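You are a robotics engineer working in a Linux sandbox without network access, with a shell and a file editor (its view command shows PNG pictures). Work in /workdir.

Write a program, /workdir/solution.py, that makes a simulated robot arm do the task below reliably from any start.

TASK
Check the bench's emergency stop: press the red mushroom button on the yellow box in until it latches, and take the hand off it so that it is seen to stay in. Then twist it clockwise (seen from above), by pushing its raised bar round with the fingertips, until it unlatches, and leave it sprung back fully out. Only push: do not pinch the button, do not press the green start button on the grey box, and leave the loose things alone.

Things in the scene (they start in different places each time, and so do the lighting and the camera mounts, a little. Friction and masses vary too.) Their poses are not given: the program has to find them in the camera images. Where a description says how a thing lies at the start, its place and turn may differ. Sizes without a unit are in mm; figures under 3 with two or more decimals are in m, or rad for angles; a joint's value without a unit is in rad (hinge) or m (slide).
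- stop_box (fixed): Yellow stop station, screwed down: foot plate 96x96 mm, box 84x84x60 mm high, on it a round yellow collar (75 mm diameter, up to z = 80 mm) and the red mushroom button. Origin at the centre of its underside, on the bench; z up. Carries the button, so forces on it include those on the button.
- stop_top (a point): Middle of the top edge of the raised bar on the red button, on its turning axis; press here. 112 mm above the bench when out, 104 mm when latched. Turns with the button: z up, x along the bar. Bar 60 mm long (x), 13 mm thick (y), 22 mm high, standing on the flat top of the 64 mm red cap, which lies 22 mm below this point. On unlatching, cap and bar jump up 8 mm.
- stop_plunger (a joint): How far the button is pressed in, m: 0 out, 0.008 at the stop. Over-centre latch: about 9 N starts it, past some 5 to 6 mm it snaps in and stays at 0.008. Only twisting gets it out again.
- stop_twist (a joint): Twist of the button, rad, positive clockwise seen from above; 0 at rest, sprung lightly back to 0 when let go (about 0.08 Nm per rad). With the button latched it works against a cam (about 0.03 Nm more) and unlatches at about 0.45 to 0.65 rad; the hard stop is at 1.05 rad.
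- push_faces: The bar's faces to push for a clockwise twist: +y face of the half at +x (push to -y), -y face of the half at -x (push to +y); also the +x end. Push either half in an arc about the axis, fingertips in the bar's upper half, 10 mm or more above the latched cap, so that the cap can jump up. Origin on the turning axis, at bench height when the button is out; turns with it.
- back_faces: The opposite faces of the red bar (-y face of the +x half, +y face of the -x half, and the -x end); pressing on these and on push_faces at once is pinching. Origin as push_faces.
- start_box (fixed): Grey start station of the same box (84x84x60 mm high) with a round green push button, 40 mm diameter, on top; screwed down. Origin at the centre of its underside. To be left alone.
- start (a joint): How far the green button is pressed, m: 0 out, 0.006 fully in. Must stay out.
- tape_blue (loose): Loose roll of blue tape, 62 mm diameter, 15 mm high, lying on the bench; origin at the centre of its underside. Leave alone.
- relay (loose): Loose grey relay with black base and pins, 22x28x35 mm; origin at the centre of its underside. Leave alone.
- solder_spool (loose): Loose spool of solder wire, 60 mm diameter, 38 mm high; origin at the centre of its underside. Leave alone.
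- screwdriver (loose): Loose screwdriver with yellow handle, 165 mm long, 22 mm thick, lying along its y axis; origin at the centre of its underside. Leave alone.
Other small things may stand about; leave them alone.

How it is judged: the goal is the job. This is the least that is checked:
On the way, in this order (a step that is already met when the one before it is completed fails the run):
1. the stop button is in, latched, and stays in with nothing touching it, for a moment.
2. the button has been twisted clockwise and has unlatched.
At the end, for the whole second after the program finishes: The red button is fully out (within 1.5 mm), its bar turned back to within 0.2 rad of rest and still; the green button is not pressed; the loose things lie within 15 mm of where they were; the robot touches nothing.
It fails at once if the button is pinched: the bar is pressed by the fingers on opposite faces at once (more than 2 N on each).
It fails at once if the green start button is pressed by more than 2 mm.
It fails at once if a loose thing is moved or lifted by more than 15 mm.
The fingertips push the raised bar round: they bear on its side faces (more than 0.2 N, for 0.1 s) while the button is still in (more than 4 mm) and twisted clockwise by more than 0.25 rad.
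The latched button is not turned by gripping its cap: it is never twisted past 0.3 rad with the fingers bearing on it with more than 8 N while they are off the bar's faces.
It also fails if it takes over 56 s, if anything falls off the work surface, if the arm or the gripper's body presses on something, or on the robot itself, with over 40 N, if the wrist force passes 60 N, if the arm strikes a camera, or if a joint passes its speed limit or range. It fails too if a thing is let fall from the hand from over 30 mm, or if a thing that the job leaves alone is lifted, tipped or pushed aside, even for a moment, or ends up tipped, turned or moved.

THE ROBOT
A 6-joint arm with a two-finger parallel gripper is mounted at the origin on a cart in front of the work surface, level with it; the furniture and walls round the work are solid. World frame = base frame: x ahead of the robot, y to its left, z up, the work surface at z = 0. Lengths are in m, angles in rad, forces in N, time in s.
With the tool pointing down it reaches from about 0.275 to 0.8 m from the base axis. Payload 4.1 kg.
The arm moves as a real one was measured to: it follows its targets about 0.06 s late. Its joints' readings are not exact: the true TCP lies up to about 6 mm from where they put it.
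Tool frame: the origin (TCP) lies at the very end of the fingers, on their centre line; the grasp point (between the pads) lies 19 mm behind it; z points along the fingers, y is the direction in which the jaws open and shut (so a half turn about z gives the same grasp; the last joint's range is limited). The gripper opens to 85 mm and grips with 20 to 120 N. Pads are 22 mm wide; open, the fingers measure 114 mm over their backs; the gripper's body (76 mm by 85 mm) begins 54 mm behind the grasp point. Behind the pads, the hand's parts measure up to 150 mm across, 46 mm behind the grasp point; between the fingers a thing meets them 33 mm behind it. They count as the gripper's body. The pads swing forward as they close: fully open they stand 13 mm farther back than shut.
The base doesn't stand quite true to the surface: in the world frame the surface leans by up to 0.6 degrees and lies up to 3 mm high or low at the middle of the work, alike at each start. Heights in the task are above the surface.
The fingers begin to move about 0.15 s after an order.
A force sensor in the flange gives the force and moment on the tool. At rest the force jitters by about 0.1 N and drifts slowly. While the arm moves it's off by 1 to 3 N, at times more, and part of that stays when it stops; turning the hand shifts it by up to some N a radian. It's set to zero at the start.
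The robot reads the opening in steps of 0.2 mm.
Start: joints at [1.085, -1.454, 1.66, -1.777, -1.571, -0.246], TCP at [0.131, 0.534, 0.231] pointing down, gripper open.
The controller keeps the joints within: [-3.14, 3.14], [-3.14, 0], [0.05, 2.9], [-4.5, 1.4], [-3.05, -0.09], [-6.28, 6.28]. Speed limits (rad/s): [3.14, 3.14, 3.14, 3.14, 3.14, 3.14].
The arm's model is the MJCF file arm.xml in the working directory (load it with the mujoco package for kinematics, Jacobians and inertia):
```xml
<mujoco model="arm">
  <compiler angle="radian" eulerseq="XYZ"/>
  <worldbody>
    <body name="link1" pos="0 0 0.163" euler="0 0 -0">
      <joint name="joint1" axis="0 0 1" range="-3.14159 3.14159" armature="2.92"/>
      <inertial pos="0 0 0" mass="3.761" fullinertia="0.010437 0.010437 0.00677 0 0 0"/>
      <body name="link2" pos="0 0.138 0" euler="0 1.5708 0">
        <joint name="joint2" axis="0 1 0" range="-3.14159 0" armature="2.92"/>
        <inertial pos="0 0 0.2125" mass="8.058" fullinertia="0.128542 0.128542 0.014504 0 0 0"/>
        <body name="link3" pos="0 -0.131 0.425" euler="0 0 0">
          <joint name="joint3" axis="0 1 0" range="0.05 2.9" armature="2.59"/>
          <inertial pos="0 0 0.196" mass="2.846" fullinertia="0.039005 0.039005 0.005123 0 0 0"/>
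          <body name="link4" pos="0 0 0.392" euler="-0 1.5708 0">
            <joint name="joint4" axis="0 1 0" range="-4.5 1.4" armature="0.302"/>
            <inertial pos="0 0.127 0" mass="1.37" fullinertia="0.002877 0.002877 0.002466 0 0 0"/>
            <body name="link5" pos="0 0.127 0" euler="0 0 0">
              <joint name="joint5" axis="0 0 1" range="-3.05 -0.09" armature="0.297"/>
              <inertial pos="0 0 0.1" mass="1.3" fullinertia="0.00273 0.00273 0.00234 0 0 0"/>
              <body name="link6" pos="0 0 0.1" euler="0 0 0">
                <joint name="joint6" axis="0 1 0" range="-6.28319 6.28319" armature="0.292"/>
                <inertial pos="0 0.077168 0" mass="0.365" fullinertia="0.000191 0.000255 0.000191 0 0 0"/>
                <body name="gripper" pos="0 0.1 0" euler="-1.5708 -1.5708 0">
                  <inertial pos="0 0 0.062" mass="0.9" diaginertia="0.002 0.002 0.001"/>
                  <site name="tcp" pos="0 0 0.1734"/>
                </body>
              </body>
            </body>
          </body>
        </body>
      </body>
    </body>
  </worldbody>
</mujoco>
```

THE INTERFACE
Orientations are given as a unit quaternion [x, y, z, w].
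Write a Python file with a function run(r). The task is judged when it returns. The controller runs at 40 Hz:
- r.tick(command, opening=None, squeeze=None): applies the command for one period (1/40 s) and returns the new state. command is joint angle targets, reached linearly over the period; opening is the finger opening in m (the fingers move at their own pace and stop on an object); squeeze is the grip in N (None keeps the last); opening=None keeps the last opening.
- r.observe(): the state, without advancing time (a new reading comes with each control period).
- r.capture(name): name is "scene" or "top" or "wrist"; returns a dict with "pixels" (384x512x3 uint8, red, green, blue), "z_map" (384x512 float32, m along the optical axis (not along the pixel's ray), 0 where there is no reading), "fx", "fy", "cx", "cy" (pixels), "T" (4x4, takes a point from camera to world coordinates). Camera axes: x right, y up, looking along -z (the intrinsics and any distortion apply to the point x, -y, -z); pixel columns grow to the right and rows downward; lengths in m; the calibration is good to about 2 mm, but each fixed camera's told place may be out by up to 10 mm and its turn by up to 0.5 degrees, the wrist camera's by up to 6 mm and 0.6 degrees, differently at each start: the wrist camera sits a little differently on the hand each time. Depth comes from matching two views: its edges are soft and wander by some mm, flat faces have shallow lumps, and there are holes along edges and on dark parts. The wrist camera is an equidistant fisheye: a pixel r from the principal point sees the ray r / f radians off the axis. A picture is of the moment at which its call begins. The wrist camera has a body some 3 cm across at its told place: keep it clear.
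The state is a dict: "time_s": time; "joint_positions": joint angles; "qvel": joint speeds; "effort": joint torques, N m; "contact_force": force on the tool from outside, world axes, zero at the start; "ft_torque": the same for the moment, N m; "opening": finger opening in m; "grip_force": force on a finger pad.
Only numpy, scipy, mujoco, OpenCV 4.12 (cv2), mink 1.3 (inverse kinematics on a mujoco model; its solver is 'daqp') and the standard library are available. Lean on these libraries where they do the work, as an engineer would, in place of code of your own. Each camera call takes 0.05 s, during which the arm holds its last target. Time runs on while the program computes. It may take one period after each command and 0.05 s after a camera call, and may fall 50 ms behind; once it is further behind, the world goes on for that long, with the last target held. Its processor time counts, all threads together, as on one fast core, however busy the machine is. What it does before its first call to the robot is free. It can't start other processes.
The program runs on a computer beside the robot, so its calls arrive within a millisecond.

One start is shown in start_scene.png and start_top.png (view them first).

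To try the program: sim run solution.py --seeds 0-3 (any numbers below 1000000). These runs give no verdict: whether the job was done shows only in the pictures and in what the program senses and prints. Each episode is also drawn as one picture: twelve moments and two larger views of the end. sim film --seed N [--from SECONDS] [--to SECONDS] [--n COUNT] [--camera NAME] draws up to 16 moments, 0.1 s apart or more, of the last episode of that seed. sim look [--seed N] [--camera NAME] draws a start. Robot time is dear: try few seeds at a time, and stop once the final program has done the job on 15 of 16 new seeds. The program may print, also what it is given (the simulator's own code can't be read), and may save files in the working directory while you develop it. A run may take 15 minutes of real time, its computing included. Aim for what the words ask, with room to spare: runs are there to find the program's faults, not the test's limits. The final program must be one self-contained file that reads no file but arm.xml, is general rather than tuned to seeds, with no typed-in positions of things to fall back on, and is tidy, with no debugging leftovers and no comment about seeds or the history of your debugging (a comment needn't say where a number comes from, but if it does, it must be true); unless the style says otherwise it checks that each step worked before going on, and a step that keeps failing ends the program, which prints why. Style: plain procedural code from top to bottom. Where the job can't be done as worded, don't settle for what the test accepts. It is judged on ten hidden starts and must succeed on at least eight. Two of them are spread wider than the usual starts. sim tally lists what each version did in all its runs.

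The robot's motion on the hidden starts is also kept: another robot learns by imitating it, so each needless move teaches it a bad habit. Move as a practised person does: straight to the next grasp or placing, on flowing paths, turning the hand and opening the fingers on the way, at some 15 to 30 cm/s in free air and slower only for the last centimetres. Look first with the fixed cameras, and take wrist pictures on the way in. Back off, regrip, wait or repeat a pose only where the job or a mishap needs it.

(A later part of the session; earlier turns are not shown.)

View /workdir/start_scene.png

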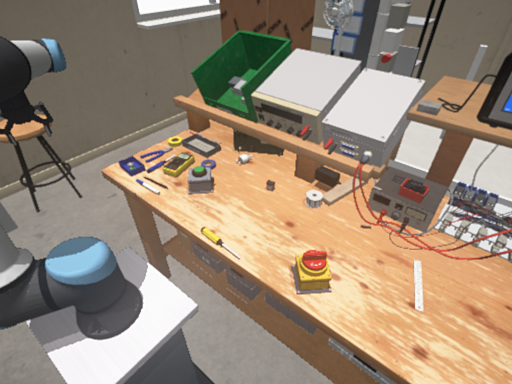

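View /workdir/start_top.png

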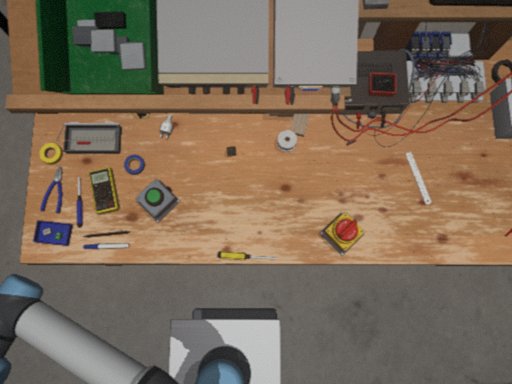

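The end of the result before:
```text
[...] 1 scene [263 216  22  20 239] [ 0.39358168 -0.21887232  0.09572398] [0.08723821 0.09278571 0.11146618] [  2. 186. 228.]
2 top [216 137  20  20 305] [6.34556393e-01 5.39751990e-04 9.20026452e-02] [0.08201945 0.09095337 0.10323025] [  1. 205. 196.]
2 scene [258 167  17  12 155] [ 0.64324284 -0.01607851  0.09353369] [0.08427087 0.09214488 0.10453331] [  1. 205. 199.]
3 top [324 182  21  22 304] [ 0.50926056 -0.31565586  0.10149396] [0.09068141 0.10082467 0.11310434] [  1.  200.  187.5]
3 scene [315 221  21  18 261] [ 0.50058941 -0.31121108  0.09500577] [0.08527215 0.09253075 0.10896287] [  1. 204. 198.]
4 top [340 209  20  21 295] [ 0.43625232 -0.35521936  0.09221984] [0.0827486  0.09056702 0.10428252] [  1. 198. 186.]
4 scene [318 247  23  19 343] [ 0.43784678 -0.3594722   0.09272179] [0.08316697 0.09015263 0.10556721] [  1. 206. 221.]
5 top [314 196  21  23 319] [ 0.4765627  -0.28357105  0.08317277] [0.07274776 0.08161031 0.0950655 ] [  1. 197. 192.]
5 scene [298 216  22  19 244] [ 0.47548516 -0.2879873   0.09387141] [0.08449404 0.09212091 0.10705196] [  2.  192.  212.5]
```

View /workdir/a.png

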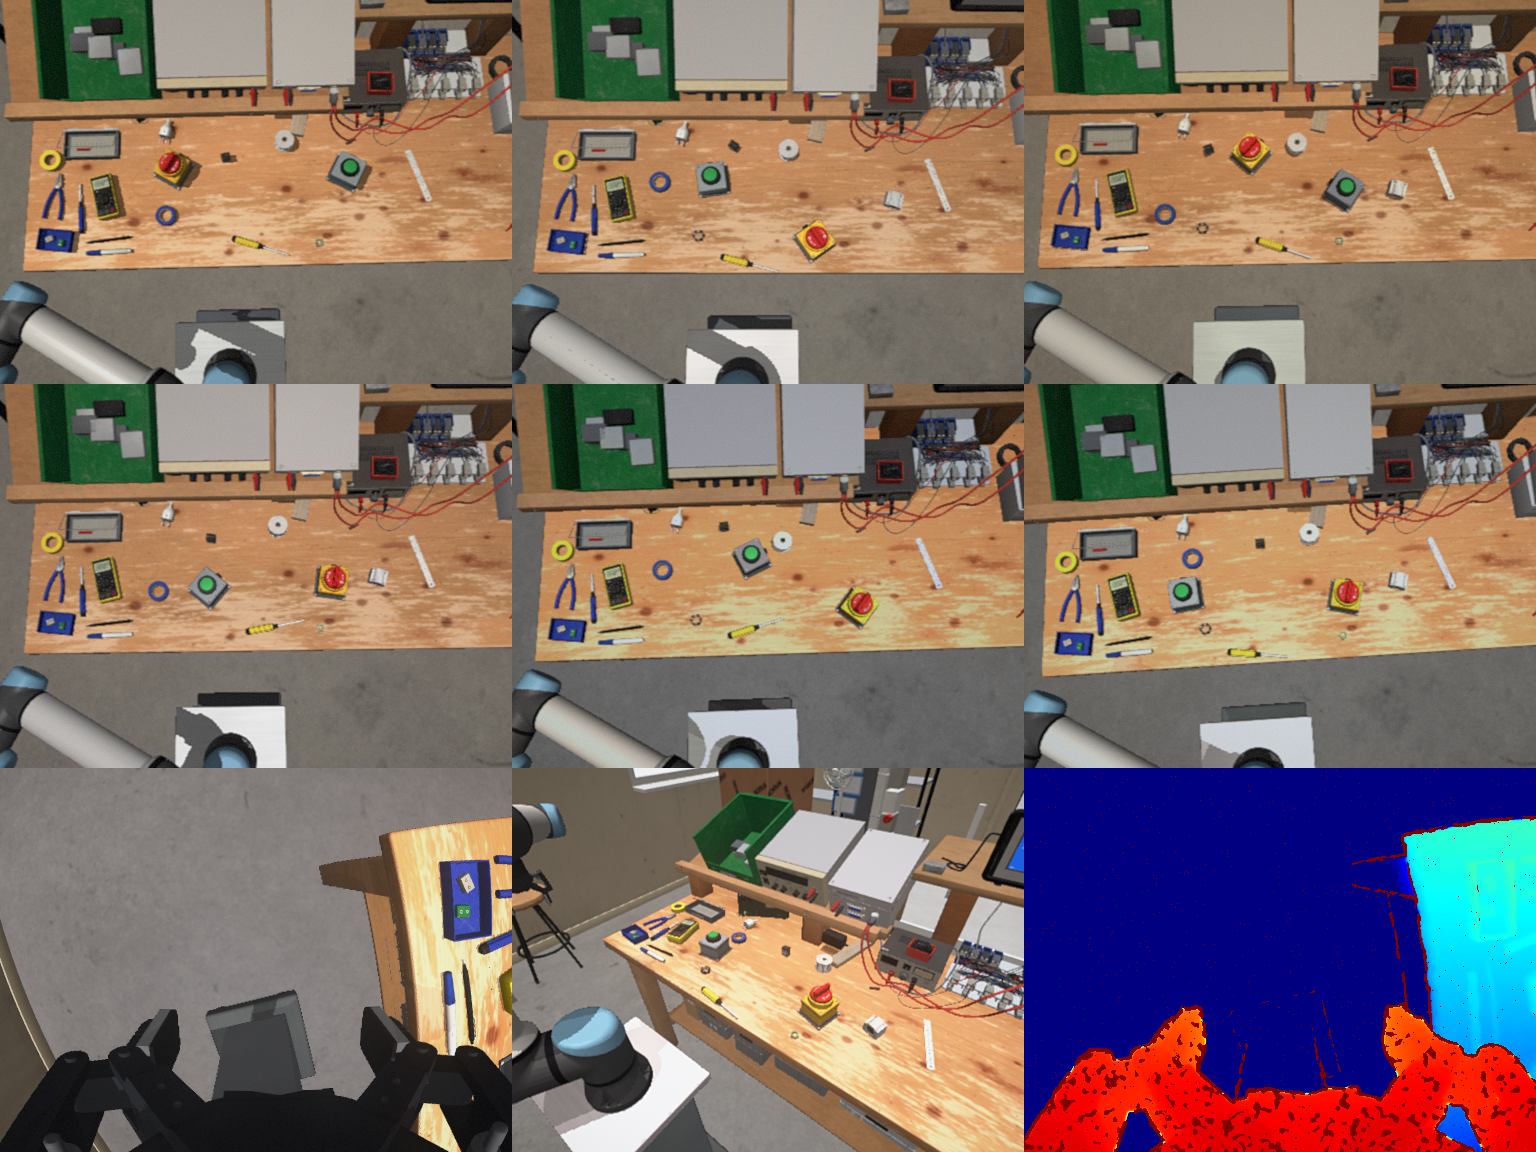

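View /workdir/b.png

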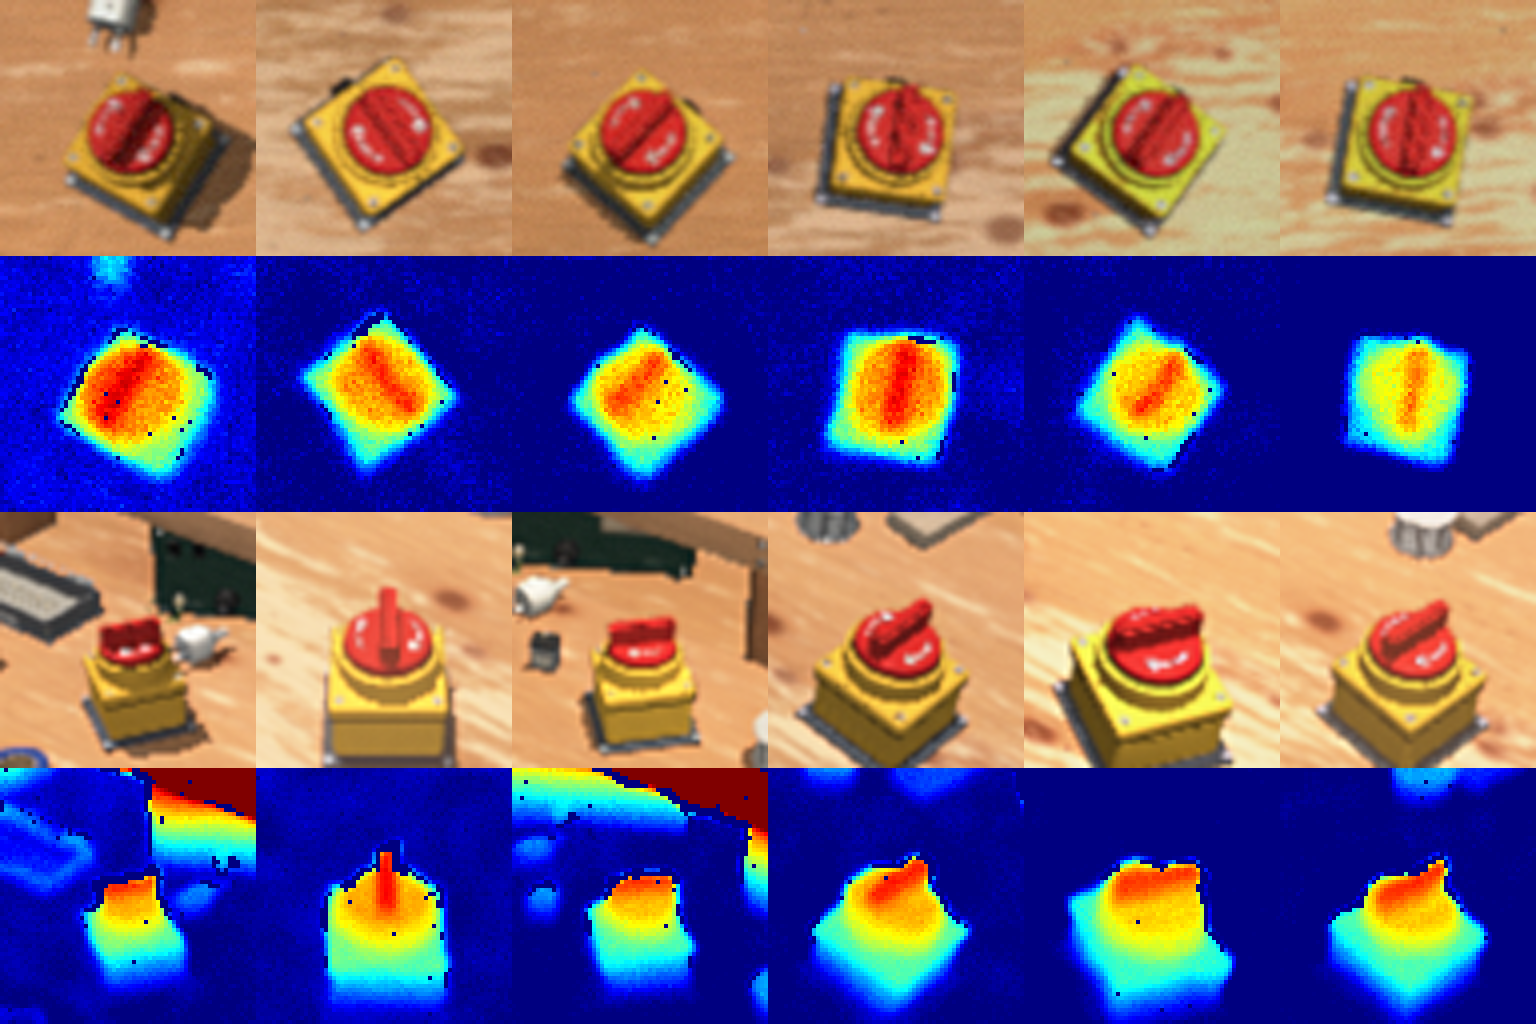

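```bash
cd /workdir; cat > v2.py <<'E'
import pickle,numpy as np,cv2,mujoco
np.set_printoptions(precision=4,suppress=True)
d=pickle.load(open(f'data/g2.pkl','rb'))
m=mujoco.MjModel.from_xml_path('arm.xml');D=mujoco.MjData(m);D.qpos[:]=d['s']['joint_positions'];mujoco.mj_forward(m,D)
T=np.eye(4);T[:3,:3]=D.site_xmat[0].reshape(3,3);T[:3,3]=D.site_xpos[0]
print(T);print(np.linalg.inv(T)@d['wrist']['T'])
out=np.zeros((600,1000,3),'u1');top=np.zeros((700,1000,3),'u1')
for n in('top','scene'):
    im=d[n];H,W=im['z_map'].shape
    v,u=np.mgrid[:H,:W];z=im['z_map']
    P=np.stack([(u-im['cx'])/im['fx']*z,-(v-im['cy'])/im['fy']*z,-z],-1)@im['T'][:3,:3].T+im['T'][:3,3]
    k=(z>0)&(abs(P[...,1])<.5)&(P[...,0]>.2)&(P[...,0]<1.19)&(P[...,2]>-.09)&(P[...,2]<.5)
    p=P[k];out[(500-p[:,2]*1000).astype(int),((p[:,0]-.2)*1000).astype(int)]=im['pixels'][k]
    if n=='top':
      for y in np.arange(-.5,.5,.1):
        q=p[(p[:,1]>y)&(p[:,1]<y+.1)&(p[:,2]>.13)&(p[:,0]>.35)]
        print(round(y,1),np.percentile(q[:,0],.5),[np.percentile(q[q[:,2]>h,0],.5).round(3) for h in(.2,.25,.3) if (q[:,2]>h).any()])
cv2.imwrite('a.png',out[...,::-1])
E
python v2.py
```

View /workdir/a.png

```text
[[ 0.2375  0.9714 -0.      0.1306]
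 [ 0.9714 -0.2375 -0.      0.5342]
 [-0.      0.     -1.      0.2313]
 [ 0.      0.      0.      1.    ]]
[[-0.0005  0.9613  0.2753  0.0707]
 [ 1.      0.0005 -0.0002 -0.0064]
 [-0.0004  0.2753 -0.9613 -0.1433]
 [ 0.      0.      0.      1.    ]]
-0.5 0.8197635019909316 [np.float64(0.916), np.float64(0.916), np.float64(0.916)]
-0.4 0.7220647961874321 [np.float64(0.753), np.float64(0.758), np.float64(0.815)]
-0.3 0.7200129517657508 [np.float64(0.736), np.float64(0.752), np.float64(0.804)]
-0.2 0.7227036089799127 [np.float64(0.744), np.float64(0.753), np.float64(0.78)]
-0.1 0.7226110582079287 [np.float64(0.731), np.float64(0.748), np.float64(0.751)]
-0.0 0.7222869434566765 [np.float64(0.746), np.float64(0.746), np.float64(0.752)]
0.1 0.7211514193987951 [np.float64(0.727), np.float64(0.727), np.float64(0.726)]
0.2 0.7217652182000799 [np.float64(0.744), np.float64(0.735), np.float64(0.772)]
0.3 0.721070828756441 [np.float64(0.849), np.float64(0.867)]
0.4 0.7180111477959172 [np.float64(0.721), np.float64(0.72), np.float64(0.718)]
```

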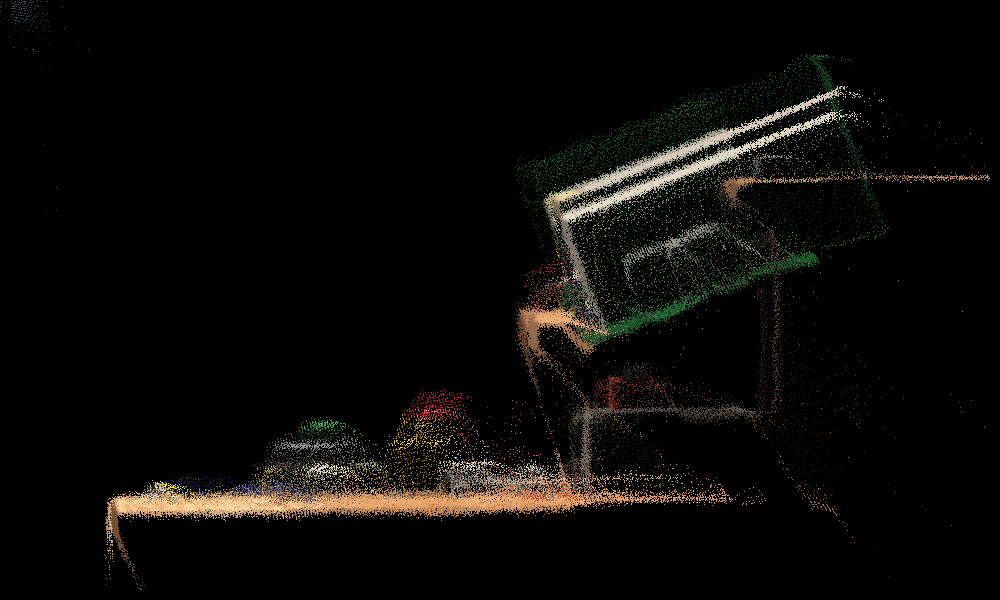

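```bash
cd /workdir; for s in $(seq 6 35); do sim look --seed $s --camera top; done | tail -3; ls pics | head -50
```

```text
picture: /workdir/pics/look_28.png
picture: /workdir/pics/look_29.png
picture: /workdir/pics/look_30.png
look_1.png
look_10.png
look_11.png
look_12.png
look_13.png
look_14.png
look_15.png
look_16.png
look_17.png
look_18.png
look_19.png
look_2.png
look_20.png
look_21.png
look_22.png
look_23.png
look_24.png
look_25.png
look_26.png
look_27.png
look_28.png
look_29.png
look_3.png
look_30.png
look_4.png
look_5.png
look_6.png
look_7.png
look_8.png
look_9.png
```

```bash
cd /workdir; python -c "
import cv2,numpy as np
I=[cv2.imread(f'pics/look_{i}.png') for i in range(1,31)];print(I[0].shape)
I=[cv2.resize(i,(512,384))[85:275,100:420].copy() for i in I]
for k,i in enumerate(I):cv2.putText(i,str(k+6),(2,185),0,.6,(0,0,0),2)
cv2.imwrite('a.png',np.vstack([np.hstack(I[j*5:j*5+5]) for j in range(6)]))"
```

View /workdir/a.png

```text
(384, 512, 3)
```

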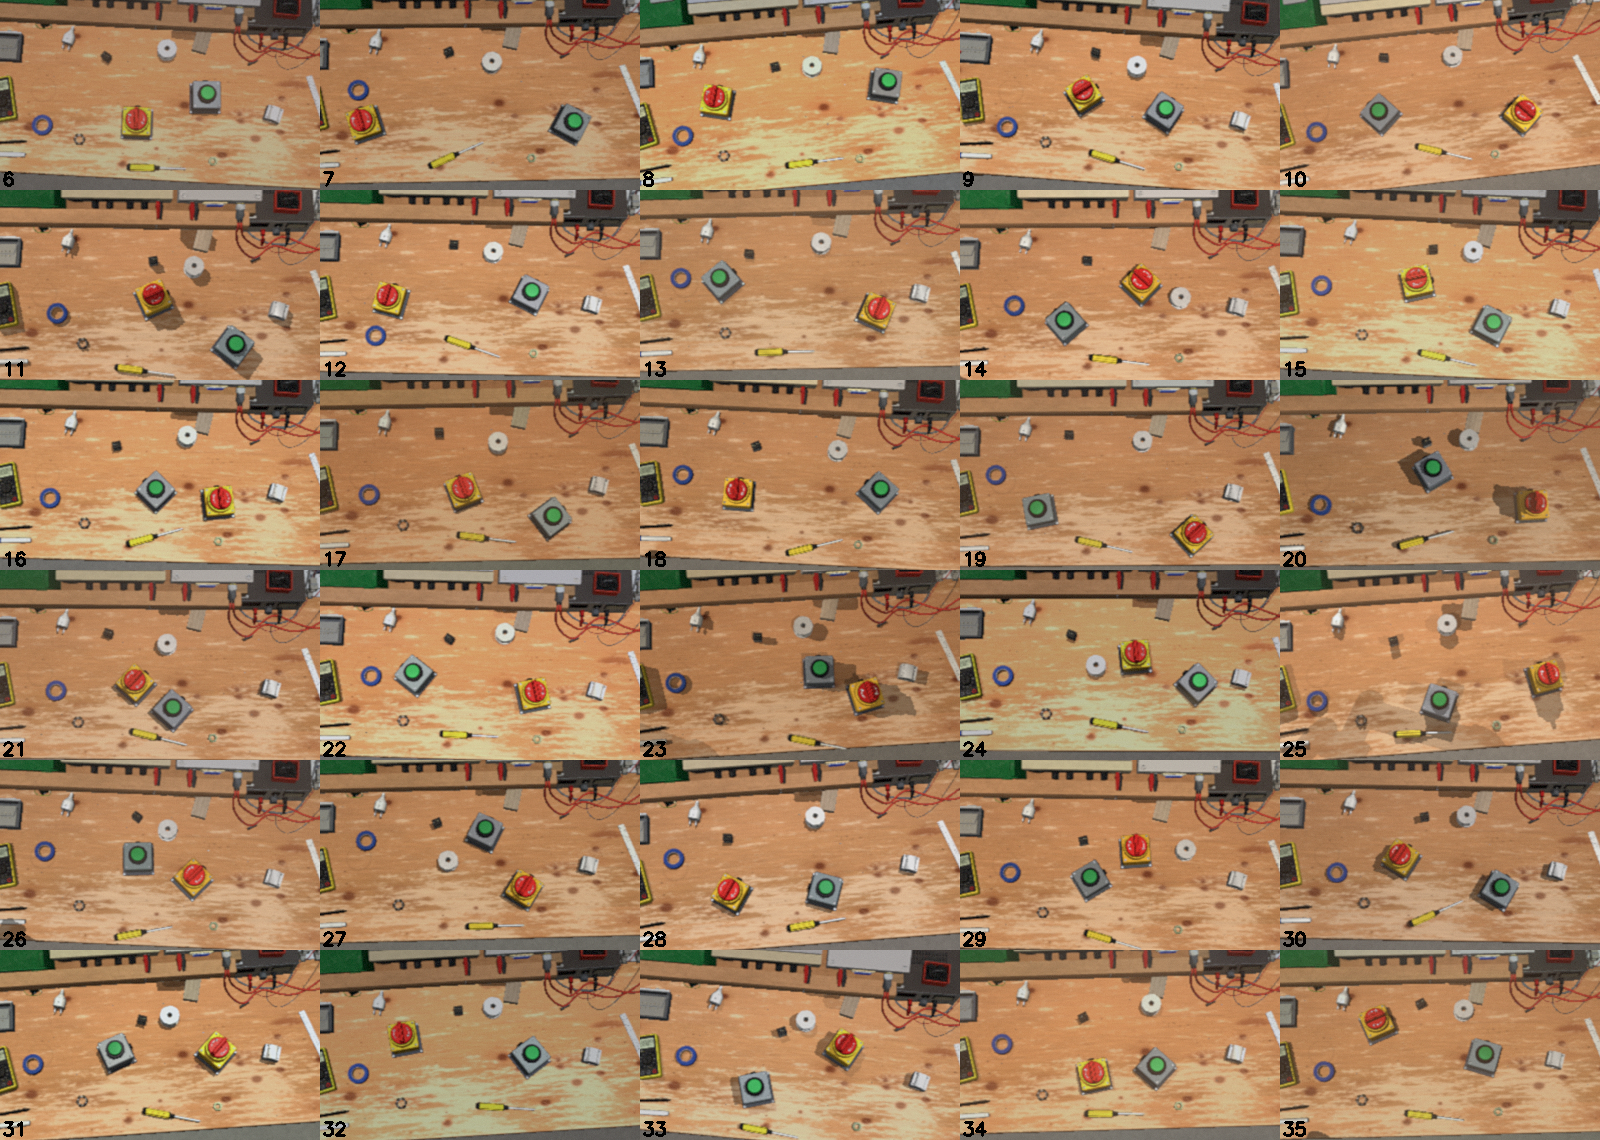

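```bash
cd /workdir; cat > ex.py <<'E'
import pickle,os,time,numpy as np,cv2,mujoco,mink
model=mujoco.MjModel.from_xml_path('arm.xml');cfg=mink.Configuration(model)
task=mink.FrameTask('tcp','site',1.,1.)
def rot(a):
    c,s=np.cos(a),np.sin(a);return np.array([[c,s,0],[s,-c,0],[0,0,-1.]])
def ik(p,a):
    task.set_target(mink.SE3.from_rotation_and_translation(mink.SO3.from_matrix(rot(a)),p))
    for _ in range(3): cfg.integrate_inplace(mink.solve_ik(cfg,[task],1.,'daqp',1e-9),1.)
    return cfg.q.copy()
D=mujoco.MjData(model)
def fk(q):
    D.qpos[:]=q;mujoco.mj_kinematics(model,D);T=np.eye(4);T[:3,:3]=D.site_xmat[0].reshape(3,3);T[:3,3]=D.site_xpos[0];return T
def run(r):
    s=r.observe();cfg.update(s['joint_positions']);T=fk(s['joint_positions'])
    im=r.capture('top');out={'top':im,'scene':r.capture('scene'),'w':[],'log':[]}
    v,u=np.mgrid[:384,:512];z=im['z_map']
    P=np.stack([(u-im['cx'])/im['fx']*z,-(v-im['cy'])/im['fy']*z,-z],-1)@im['T'][:3,:3].T+im['T'][:3,3]
    hsv=cv2.cvtColor(im['pixels'],cv2.COLOR_RGB2HSV)
    m=((hsv[...,0]<7)|(hsv[...,0]>170))&(hsv[...,1]>130)&(z>0)&(P[...,2]>.06)&(P[...,2]<.14)&(P[...,0]<.72)
    nn,l,st,ce=cv2.connectedComponentsWithStats(m.astype('u1'));i=1+np.argmax(st[1:,4])
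    p=P[l==i];c=p.mean(0);b=p[p[:,2]>np.percentile(p[:,2],75)][:,:2];e=np.linalg.eigh(np.cov(b.T))[1][:,1]
    psi=np.arctan(e[1]/e[0]);print(c,psi)
    cur=[T[:3,3].copy(),np.arctan2(T[1,0],T[0,0])]
    def step(p,a):
        s=r.tick(ik(p,a),opening=0.,squeeze=60);cur[:]=p,a
        out['log'].append(np.r_[s['time_s'],p,fk(s['joint_positions'])[:3,3],s['contact_force'],s['ft_torque'],s['opening']]);return s
    def move(p,a,t):
        p0,a0=cur;n=int(t*40)
        for k in range(1,n+1):
            x=k/n;x=x**3*(10-15*x+6*x*x);s=step(p0+(p-p0)*x,a0+(a-a0)*x)
        return s
    def pic():
        s=move(cur[0],cur[1],.2);w=r.capture('wrist');w['tcp']=fk(s['joint_positions']);out['w'].append(w);return s
    a=psi+np.radians(110)
    move(np.r_[c[:2],.21],a,3.5);pic()
    move(np.r_[c[:2],.17],a,.6);pic()
    move(np.r_[c[:2],.13],a,.6);s=pic()
    f0=s['contact_force'][2]
    while s['contact_force'][2]-f0<20 and cur[0][2]>.09: s=step(cur[0]-[0,0,.0003],a)
    move(cur[0],a,.2)
    move(np.r_[c[:2],.125],a,.6);pic()
    pickle.dump(out,open(f'data/e{int(abs(c[1])*1000)}.pkl','wb'))
E
sim run ex.py --seeds 3-4; ls data pics | grep -v look
```

```text
seed 3: ran (10.55 s)
  peaks (forces smoothed over 0.04 s; joint_speed as a share of its limit): {'wrist_N': 23.24, 'joint_speed': 0.53}
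  printed:
    [ 0.50926056 -0.31565586  0.10149396] -0.2329474107577165
seed 4: ran (10.55 s)
  peaks (forces smoothed over 0.04 s; joint_speed as a share of its limit): {'wrist_N': 25.43, 'joint_speed': 0.53}
  printed:
    [ 0.4765627  -0.28357105  0.08317277] -0.2456965925096916
seed 3 drawn, picture: /workdir/pics/film_8_3.png
seed 4 drawn, picture: /workdir/pics/film_8_4.png
2 run
data:
e283.pkl
e315.pkl
g0.pkl
g1.pkl
g2.pkl
g3.pkl
g4.pkl
g5.pkl

pics:
film_8_3.png
film_8_4.png
```

```bash
cd /workdir; cat > v3.py <<'E'
import pickle,numpy as np,cv2
np.set_printoptions(precision=4,suppress=True,linewidth=200)
def cloud(im):
    v,u=np.mgrid[:384,:512];x=(u-im['cx'])/im['fx'];y=(v-im['cy'])/im['fy'];t=np.hypot(x,y);k=np.tan(t)/np.maximum(t,1e-9);z=im['z_map']
    return np.stack([x*k*z,-y*k*z,-z],-1)@im['T'][:3,:3].T+im['T'][:3,3]
if __name__=='__main__':
  rows=[]
  for f in('e315','e283'):
    d=pickle.load(open(f'data/{f}.pkl','rb'))
    rows.append(np.hstack([w['pixels'][...,::-1] for w in d['w']]))
    rows.append(np.hstack([cv2.applyColorMap((np.clip((cloud(w)[...,2]-.04)/.1,0,1)*255*(w['z_map']>0)).astype('u1'),2) for w in d['w']]))
    L=np.array(d['log']);k=np.where(L[:,3]<.117)[0]
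    print(L[k[0]:k[-1]][:,[0,3,6,7,8,9,13]])
  cv2.imwrite('a.png',np.vstack(rows))
E
python v3.py
```

View /workdir/a.png

View /workdir/pics/film_8_3.png

```text
[[ 6.65    0.1168  0.1174 -0.2061  0.437   0.1453  0.    ]
 [ 6.675   0.1165  0.1171 -0.4053  0.2464  0.2955  0.    ]
 [ 6.7     0.1162  0.1168 -0.4832  0.3009  0.3644  0.    ]
 [ 6.725   0.1159  0.1164 -0.1093  0.3812  0.0612  0.    ]
 [ 6.75    0.1156  0.1162 -0.0884  0.5032  0.1993  0.    ]
 [ 6.775   0.1153  0.1159 -0.3086  0.3558  0.2326  0.    ]
 [ 6.8     0.115   0.1156 -0.441  -0.2108  0.0279  0.    ]
 [ 6.825   0.1147  0.1153 -0.6032  0.0344 -0.3158  0.    ]
 [ 6.85    0.1144  0.115  -0.6747  0.0992 -0.264   0.    ]
 [ 6.875   0.1141  0.1146 -0.6551  0.0953 -0.0531  0.    ]
 [ 6.9     0.1138  0.1143 -0.3885 -0.0338 -0.345   0.    ]
 [ 6.925   0.1135  0.1141 -0.3771  0.1486 -0.0661  0.    ]
 [ 6.95    0.1132  0.1138 -0.6546  0.3129 -0.2833  0.    ]
 [ 6.975   0.1129  0.1135 -0.5026  0.2556 -0.2304  0.    ]
 [ 7.      0.1126  0.1131 -0.213  -0.1368  0.0941  0.    ]
 [ 7.025   0.1123  0.1128 -0.6246 -0.1818 -0.2651  0.    ]
 [ 7.05    0.112   0.1126 -0.2852  0.0733  0.1715  0.    ]
 [ 7.075   0.1117  0.1123 -0.471  -0.3011  0.0179  0.    ]
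 [ 7.1     0.1114  0.1119 -0.418   0.0465  0.023   0.    ]
 [ 7.125   0.1111  0.1116 -0.3884 -0.0903 -0.5168  0.    ]
 [ 7.15    0.1108  0.1113 -0.028  -0.045  -0.4163  0.    ]
 [ 7.175   0.1105  0.111  -0.66   -0.2378 -0.2447  0.    ]
 [ 7.2     0.1102  0.1108 -0.3365  0.0152 -0.0307  0.    ]
 [ 7.225   0.1099  0.1105  0.0831  0.2377 -0.0924  0.    ]
 [ 7.25    0.1096  0.1102  0.0736 -0.102  -0.2195  0.    ]
 [ 7.275   0.1093  0.1099 -0.4614  0.0655 -0.2354  0.    ]
 [ 7.3     0.109   0.1096 -0.2999  0.0025 -0.2865  0.    ]
 [ 7.325   0.1087  0.1092 -0.159  -0.3178 -0.208   0.    ]
 [ 7.35    0.1084  0.109  -0.8856  0.1259  5.2004  0.    ]
 [ 7.375   0.1081  0.1089 -1.3435  0.4615  7.9707 -0.    ]
 [ 7.4     0.1078  0.1088 -1.4621  0.88    9.6121 -0.    ]
 [ 7.425   0.1075  0.1087 -1.855   1.2574 11.7138 -0.    ]
 [ 7.45    0.1072  0.1086 -1.9784  1.5282 11.4565 -0.    ]
 [ 7.475   0.1069  0.1083 -1.8427  1.5023 10.6248 -0.    ]
 [ 7.5     0.1066  0.1081 -1.6099  1.2641 10.1031 -0.    ]
 [ 7.525   0.1063  0.1077 -1.595   1.1343  9.1148 -0.    ]
 [ 7.55    0.106   0.1074 -1.5197  1.1842  8.3169 -0.    ]
 [ 7.575   0.1057  0.1071 -1.5023  1.0572  7.9135 -0.    ]
 [ 7.6     0.1054  0.1067 -1.5137  0.8375  7.5888 -0.    ]
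 [ 7.625   0.1051  0.1064 -1.1214  0.8962  6.4455 -0.    ]
 [ 7.65    0.1048  0.106  -1.2015  0.6481  6.2021 -0.    ]
 [ 7.675   0.1045  0.1056 -1.0937  0.8297  5.7526 -0.    ]
 [ 7.7     0.1042  0.1053 -1.0985  0.6512  5.0058 -0.    ]
 [ 7.725   0.1039  0.105  -1.0709  0.4528  4.4455 -0.    ]
 [ 7.75    0.1036  0.1046 -0.8999  0.7209  3.7485 -0.    ]
 [ 7.775   0.1033  0.1042 -0.9124  0.1092  2.972  -0.    ]
 [ 7.8     0.103   0.1039 -0.8723  0.0362  2.6489 -0.    ]
 [ 7.825   0.1027  0.1036 -0.8263  0.3211  2.3261 -0.    ]
 [ 7.85    0.1024  0.1032 -0.5889  0.1783  1.7293 -0.    ]
 [ 7.875   0.1021  0.1029 -0.4693  0.1615  1.5203 -0.    ]
 [ 7.9     0.1018  0.1025 -0.8115  0.2297  0.9338 -0.    ]
 [ 7.925   0.1015  0.1022 -0.5483 -0.1101  0.2401 -0.    ]
 [ 7.95    0.1012  0.1018 -0.5597  0.0793  0.007   0.    ]
 [ 7.975   0.1009  0.1015 -0.3029  0.357  -0.4165  0.    ]
 [ 8.      0.1006  0.1012 -0.458   0.1491 -0.0187  0.    ]
 [ 8.025   0.1003  0.1009 -0.4881  0.3159  4.7351  0.    ]
 [ 8.05    0.1     0.1008 -0.6733  0.3822  7.3345 -0.    ]
 [ 8.075   0.0997  0.1007 -1.0555  0.8036  9.5366 -0.    ]
 [ 8.1     0.0994  0.1006 -1.4098  1.1887 11.7061 -0.    ]
 [ 8.125   0.0991  0.1005 -1.725   1.2212 14.3314 -0.    ]
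 [ 8.15    0.0988  0.1004 -2.1999  1.6942 16.5436 -0.    ]
 [ 8.175   0.0985  0.1003 -2.4772  1.9218 18.6521 -0.    ]
 [ 8.2     0.0982  0.1002 -2.8828  2.2703 21.1003 -0.    ]
 [ 8.225   0.0982  0.1001 -3.2418  2.5544 23.1592 -0.    ]
 [ 8.25    0.0982  0.1001 -3.2543  2.8833 23.5358 -0.    ]
 [ 8.275   0.0982  0.1001 -3.6856  2.8728 23.0199 -0.    ]
 [ 8.3     0.0982  0.1001 -3.4624  2.8325 22.7882 -0.    ]
 [ 8.325   0.0982  0.1001 -3.5065  2.7525 22.0937 -0.    ]
 [ 8.35    0.0982  0.1002 -3.1665  2.6885 22.0675 -0.    ]
 [ 8.375   0.0982  0.1001 -3.5093  2.7634 22.0074 -0.    ]
 [ 8.4     0.0982  0.1001 -3.2989  2.6901 22.2055 -0.    ]
 [ 8.425   0.0982  0.1001 -3.1626  2.5671 22.2897 -0.    ]
 [ 8.45    0.0983  0.1001 -3.3505  2.6826 21.755  -0.    ]
 [ 8.475   0.0986  0.1002 -3.204   2.4218 20.8943 -0.    ]
 [ 8.5     0.0992  0.1003 -3.0976  2.2637 17.9978 -0.    ]
 [ 8.525   0.0999  0.1004 -2.3095  2.0087 13.4908 -0.    ]
 [ 8.55    0.101   0.1007 -1.8317  1.214   6.8901 -0.    ]
 [ 8.575   0.1023  0.1011 -0.2484  0.2006 -0.8518 -0.    ]
 [ 8.6     0.1038  0.1017 -0.2337  0.2609 -1.3194  0.    ]
 [ 8.625   0.1056  0.1027 -0.2258  0.2762 -1.2818  0.    ]
 [ 8.65    0.1075  0.1041 -0.0895  0.3407 -0.7294  0.    ]
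 [ 8.675   0.1095  0.1058 -0.2704  0.2018 -0.7451  0.    ]
 [ 8.7     0.1116  0.1077 -0.4023  0.1479 -0.857   0.    ]
 [ 8.725   0.1137  0.1097  0.0806  0.1815 -1.1046  0.    ]]
[[ 6.65    0.1168  0.1173  0.8063 -0.6264  0.6484  0.    ]
 [ 6.675   0.1165  0.1171  0.8485 -0.7629  0.4134  0.    ]
 [ 6.7     0.1162  0.1167  0.9535 -0.7882  0.2469  0.    ]
 [ 6.725   0.1159  0.1164  0.9491 -0.4392  0.298   0.    ]
 [ 6.75    0.1156  0.1162  0.8767 -0.468   0.2283  0.    ]
 [ 6.775   0.1153  0.1159  0.7158 -0.3717  0.0955  0.    ]
 [ 6.8     0.115   0.1155  0.823  -0.1792  0.402   0.    ]
 [ 6.825   0.1147  0.1152  0.9328 -0.3679  0.4717  0.    ]
 [ 6.85    0.1144  0.115   0.8527 -0.2826  0.317   0.    ]
 [ 6.875   0.1141  0.1146  1.161  -0.4161  0.0322  0.    ]
 [ 6.9     0.1138  0.1144  1.3316 -0.303   0.2862  0.    ]
 [ 6.925   0.1135  0.1141  1.2077 -0.4297  0.427   0.    ]
 [ 6.95    0.1132  0.1138  1.1417 -0.377   0.5624  0.    ]
 [ 6.975   0.1129  0.1134  1.1462 -0.8927  0.3282  0.    ]
 [ 7.      0.1126  0.1132  0.962  -0.7653  0.119   0.    ]
 [ 7.025   0.1123  0.1129  0.6658 -0.5194  0.3773  0.    ]
 [ 7.05    0.112   0.1125  0.763  -0.3067  0.5954  0.    ]
 [ 7.075   0.1117  0.1122  0.6985 -0.6645  0.557   0.    ]
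 [ 7.1     0.1114  0.112   0.668  -0.785   0.5085  0.    ]
 [ 7.125   0.1111  0.1116  1.0348 -0.7201  0.1488  0.    ]
 [ 7.15    0.1108  0.1113  0.9739 -0.753   0.5111  0.    ]
 [ 7.175   0.1105  0.1111  0.8455 -0.3653  0.3953  0.    ]
 [ 7.2     0.1102  0.1108  0.9555 -0.5807  0.3766  0.    ]
 [ 7.225   0.1099  0.1105  0.777  -0.5606  0.3565  0.    ]
 [ 7.25    0.1096  0.1102  0.91   -0.3569  0.3348  0.    ]
 [ 7.275   0.1093  0.1098  0.8117 -0.4796  0.581   0.    ]
 [ 7.3     0.109   0.1095  1.4575 -0.4677  0.5318  0.    ]
 [ 7.325   0.1087  0.1092  1.3654 -0.1815  0.5513  0.    ]
 [ 7.35    0.1084  0.1089  0.9049 -0.242   1.0375  0.    ]
 [ 7.375   0.1081  0.1087  0.0034  0.2961  7.3856  0.    ]
 [ 7.4     0.1078  0.1087 -0.3718  0.7477 10.162   0.    ]
 [ 7.425   0.1075  0.1086 -1.1594  1.0833 12.0114  0.    ]
 [ 7.45    0.1072  0.1084 -1.4938  1.2057 11.7173  0.    ]
 [ 7.475   0.1069  0.1082 -1.2498  1.5136 11.2879  0.    ]
 [ 7.5     0.1066  0.1079 -1.4489  1.337  10.4715  0.    ]
 [ 7.525   0.1063  0.1076 -0.9908  1.0796 10.0023  0.    ]
 [ 7.55    0.106   0.1073 -1.0163  1.1198  9.2895  0.    ]
 [ 7.575   0.1057  0.1069 -0.983   1.0561  8.5284  0.    ]
 [ 7.6     0.1054  0.1066 -0.6263  1.0425  7.8536  0.    ]
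 [ 7.625   0.1051  0.1063 -0.4586  0.8819  7.0141  0.    ]
 [ 7.65    0.1048  0.1059 -0.5195  0.9896  6.4987  0.    ]
 [ 7.675   0.1045  0.1056 -0.3157  0.8134  5.9291  0.    ]
 [ 7.7     0.1042  0.1052 -0.0896  0.5891  5.2859  0.    ]
 [ 7.725   0.1039  0.1049 -0.1432  0.5896  4.7843  0.    ]
 [ 7.75    0.1036  0.1045  0.12    0.4349  4.0343  0.    ]
 [ 7.775   0.1033  0.1042 -0.0231  0.0321  3.4877  0.    ]
 [ 7.8     0.103   0.1039  0.544   0.4199  3.134   0.    ]
 [ 7.825   0.1027  0.1035  0.7904 -0.0559  2.538   0.    ]
 [ 7.85    0.1024  0.1032  0.7317  0.2101  2.3092  0.    ]
 [ 7.875   0.1021  0.1028  0.9443  0.1416  1.6658  0.    ]
 [ 7.9     0.1018  0.1025  1.0846  0.4557  1.0695  0.    ]
 [ 7.925   0.1015  0.1022  0.8562  0.2223  0.6285  0.    ]
 [ 7.95    0.1012  0.1018  0.8582  0.4618  0.0754  0.    ]
 [ 7.975   0.1009  0.1015  0.751   0.0296 -0.2008  0.    ]
 [ 8.      0.1006  0.1012  0.7406  0.1355  0.1873  0.    ]
 [ 8.025   0.1003  0.1009  0.7306 -0.0416  0.4893  0.    ]
 [ 8.05    0.1     0.1006  0.5007  0.2434  6.2284  0.    ]
 [ 8.075   0.0997  0.1005 -0.46    0.6177  9.0875  0.    ]
 [ 8.1     0.0994  0.1004 -1.0636  1.0392 11.935   0.    ]
 [ 8.125   0.0991  0.1003 -1.5163  1.4051 14.9101  0.    ]
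 [ 8.15    0.0988  0.1002 -2.2186  1.8891 17.6589  0.    ]
 [ 8.175   0.0985  0.1001 -2.9234  2.339  20.2626  0.    ]
 [ 8.2     0.0982  0.1    -2.9496  2.7762 22.9367 -0.    ]
 [ 8.225   0.0982  0.1    -3.4192  3.4989 25.6468 -0.    ]
 [ 8.25    0.0982  0.1    -3.633   3.5273 26.2484 -0.    ]
 [ 8.275   0.0982  0.1    -3.6369  3.7328 25.4136 -0.    ]
 [ 8.3     0.0982  0.1    -3.7204  3.751  24.9796 -0.    ]
 [ 8.325   0.0982  0.1    -3.7746  3.6753 24.7431 -0.    ]
 [ 8.35    0.0982  0.1    -3.8269  3.4462 24.3051 -0.    ]
 [ 8.375   0.0982  0.1    -3.4384  3.5809 24.2464 -0.    ]
 [ 8.4     0.0982  0.1    -3.6889  3.6485 24.3463 -0.    ]
 [ 8.425   0.0982  0.1    -3.8685  3.5072 24.4622 -0.    ]
 [ 8.45    0.0983  0.1    -3.5356  3.5798 23.9364 -0.    ]
 [ 8.475   0.0986  0.1001 -3.3502  3.4211 22.7444 -0.    ]
 [ 8.5     0.0992  0.1001 -3.2433  3.0306 19.5725 -0.    ]
 [ 8.525   0.0999  0.1003 -2.3412  2.3228 14.2498  0.    ]
 [ 8.55    0.101   0.1006 -1.13    1.4696  6.7029  0.    ]
 [ 8.575   0.1023  0.101   0.6586 -0.3811 -1.0813  0.    ]
 [ 8.6     0.1038  0.1016  0.5856 -0.6995 -1.3454  0.    ]
 [ 8.625   0.1056  0.1027  0.7167 -0.6754 -0.9491  0.    ]
 [ 8.65    0.1075  0.1041  1.0148 -0.6539 -0.8403  0.    ]
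 [ 8.675   0.1095  0.1058  0.8801 -0.671  -0.6326  0.    ]
 [ 8.7     0.1116  0.1077  0.8902 -0.3111 -0.7326  0.    ]
 [ 8.725   0.1137  0.1097  0.7057 -0.162  -0.3544  0.    ]]
```

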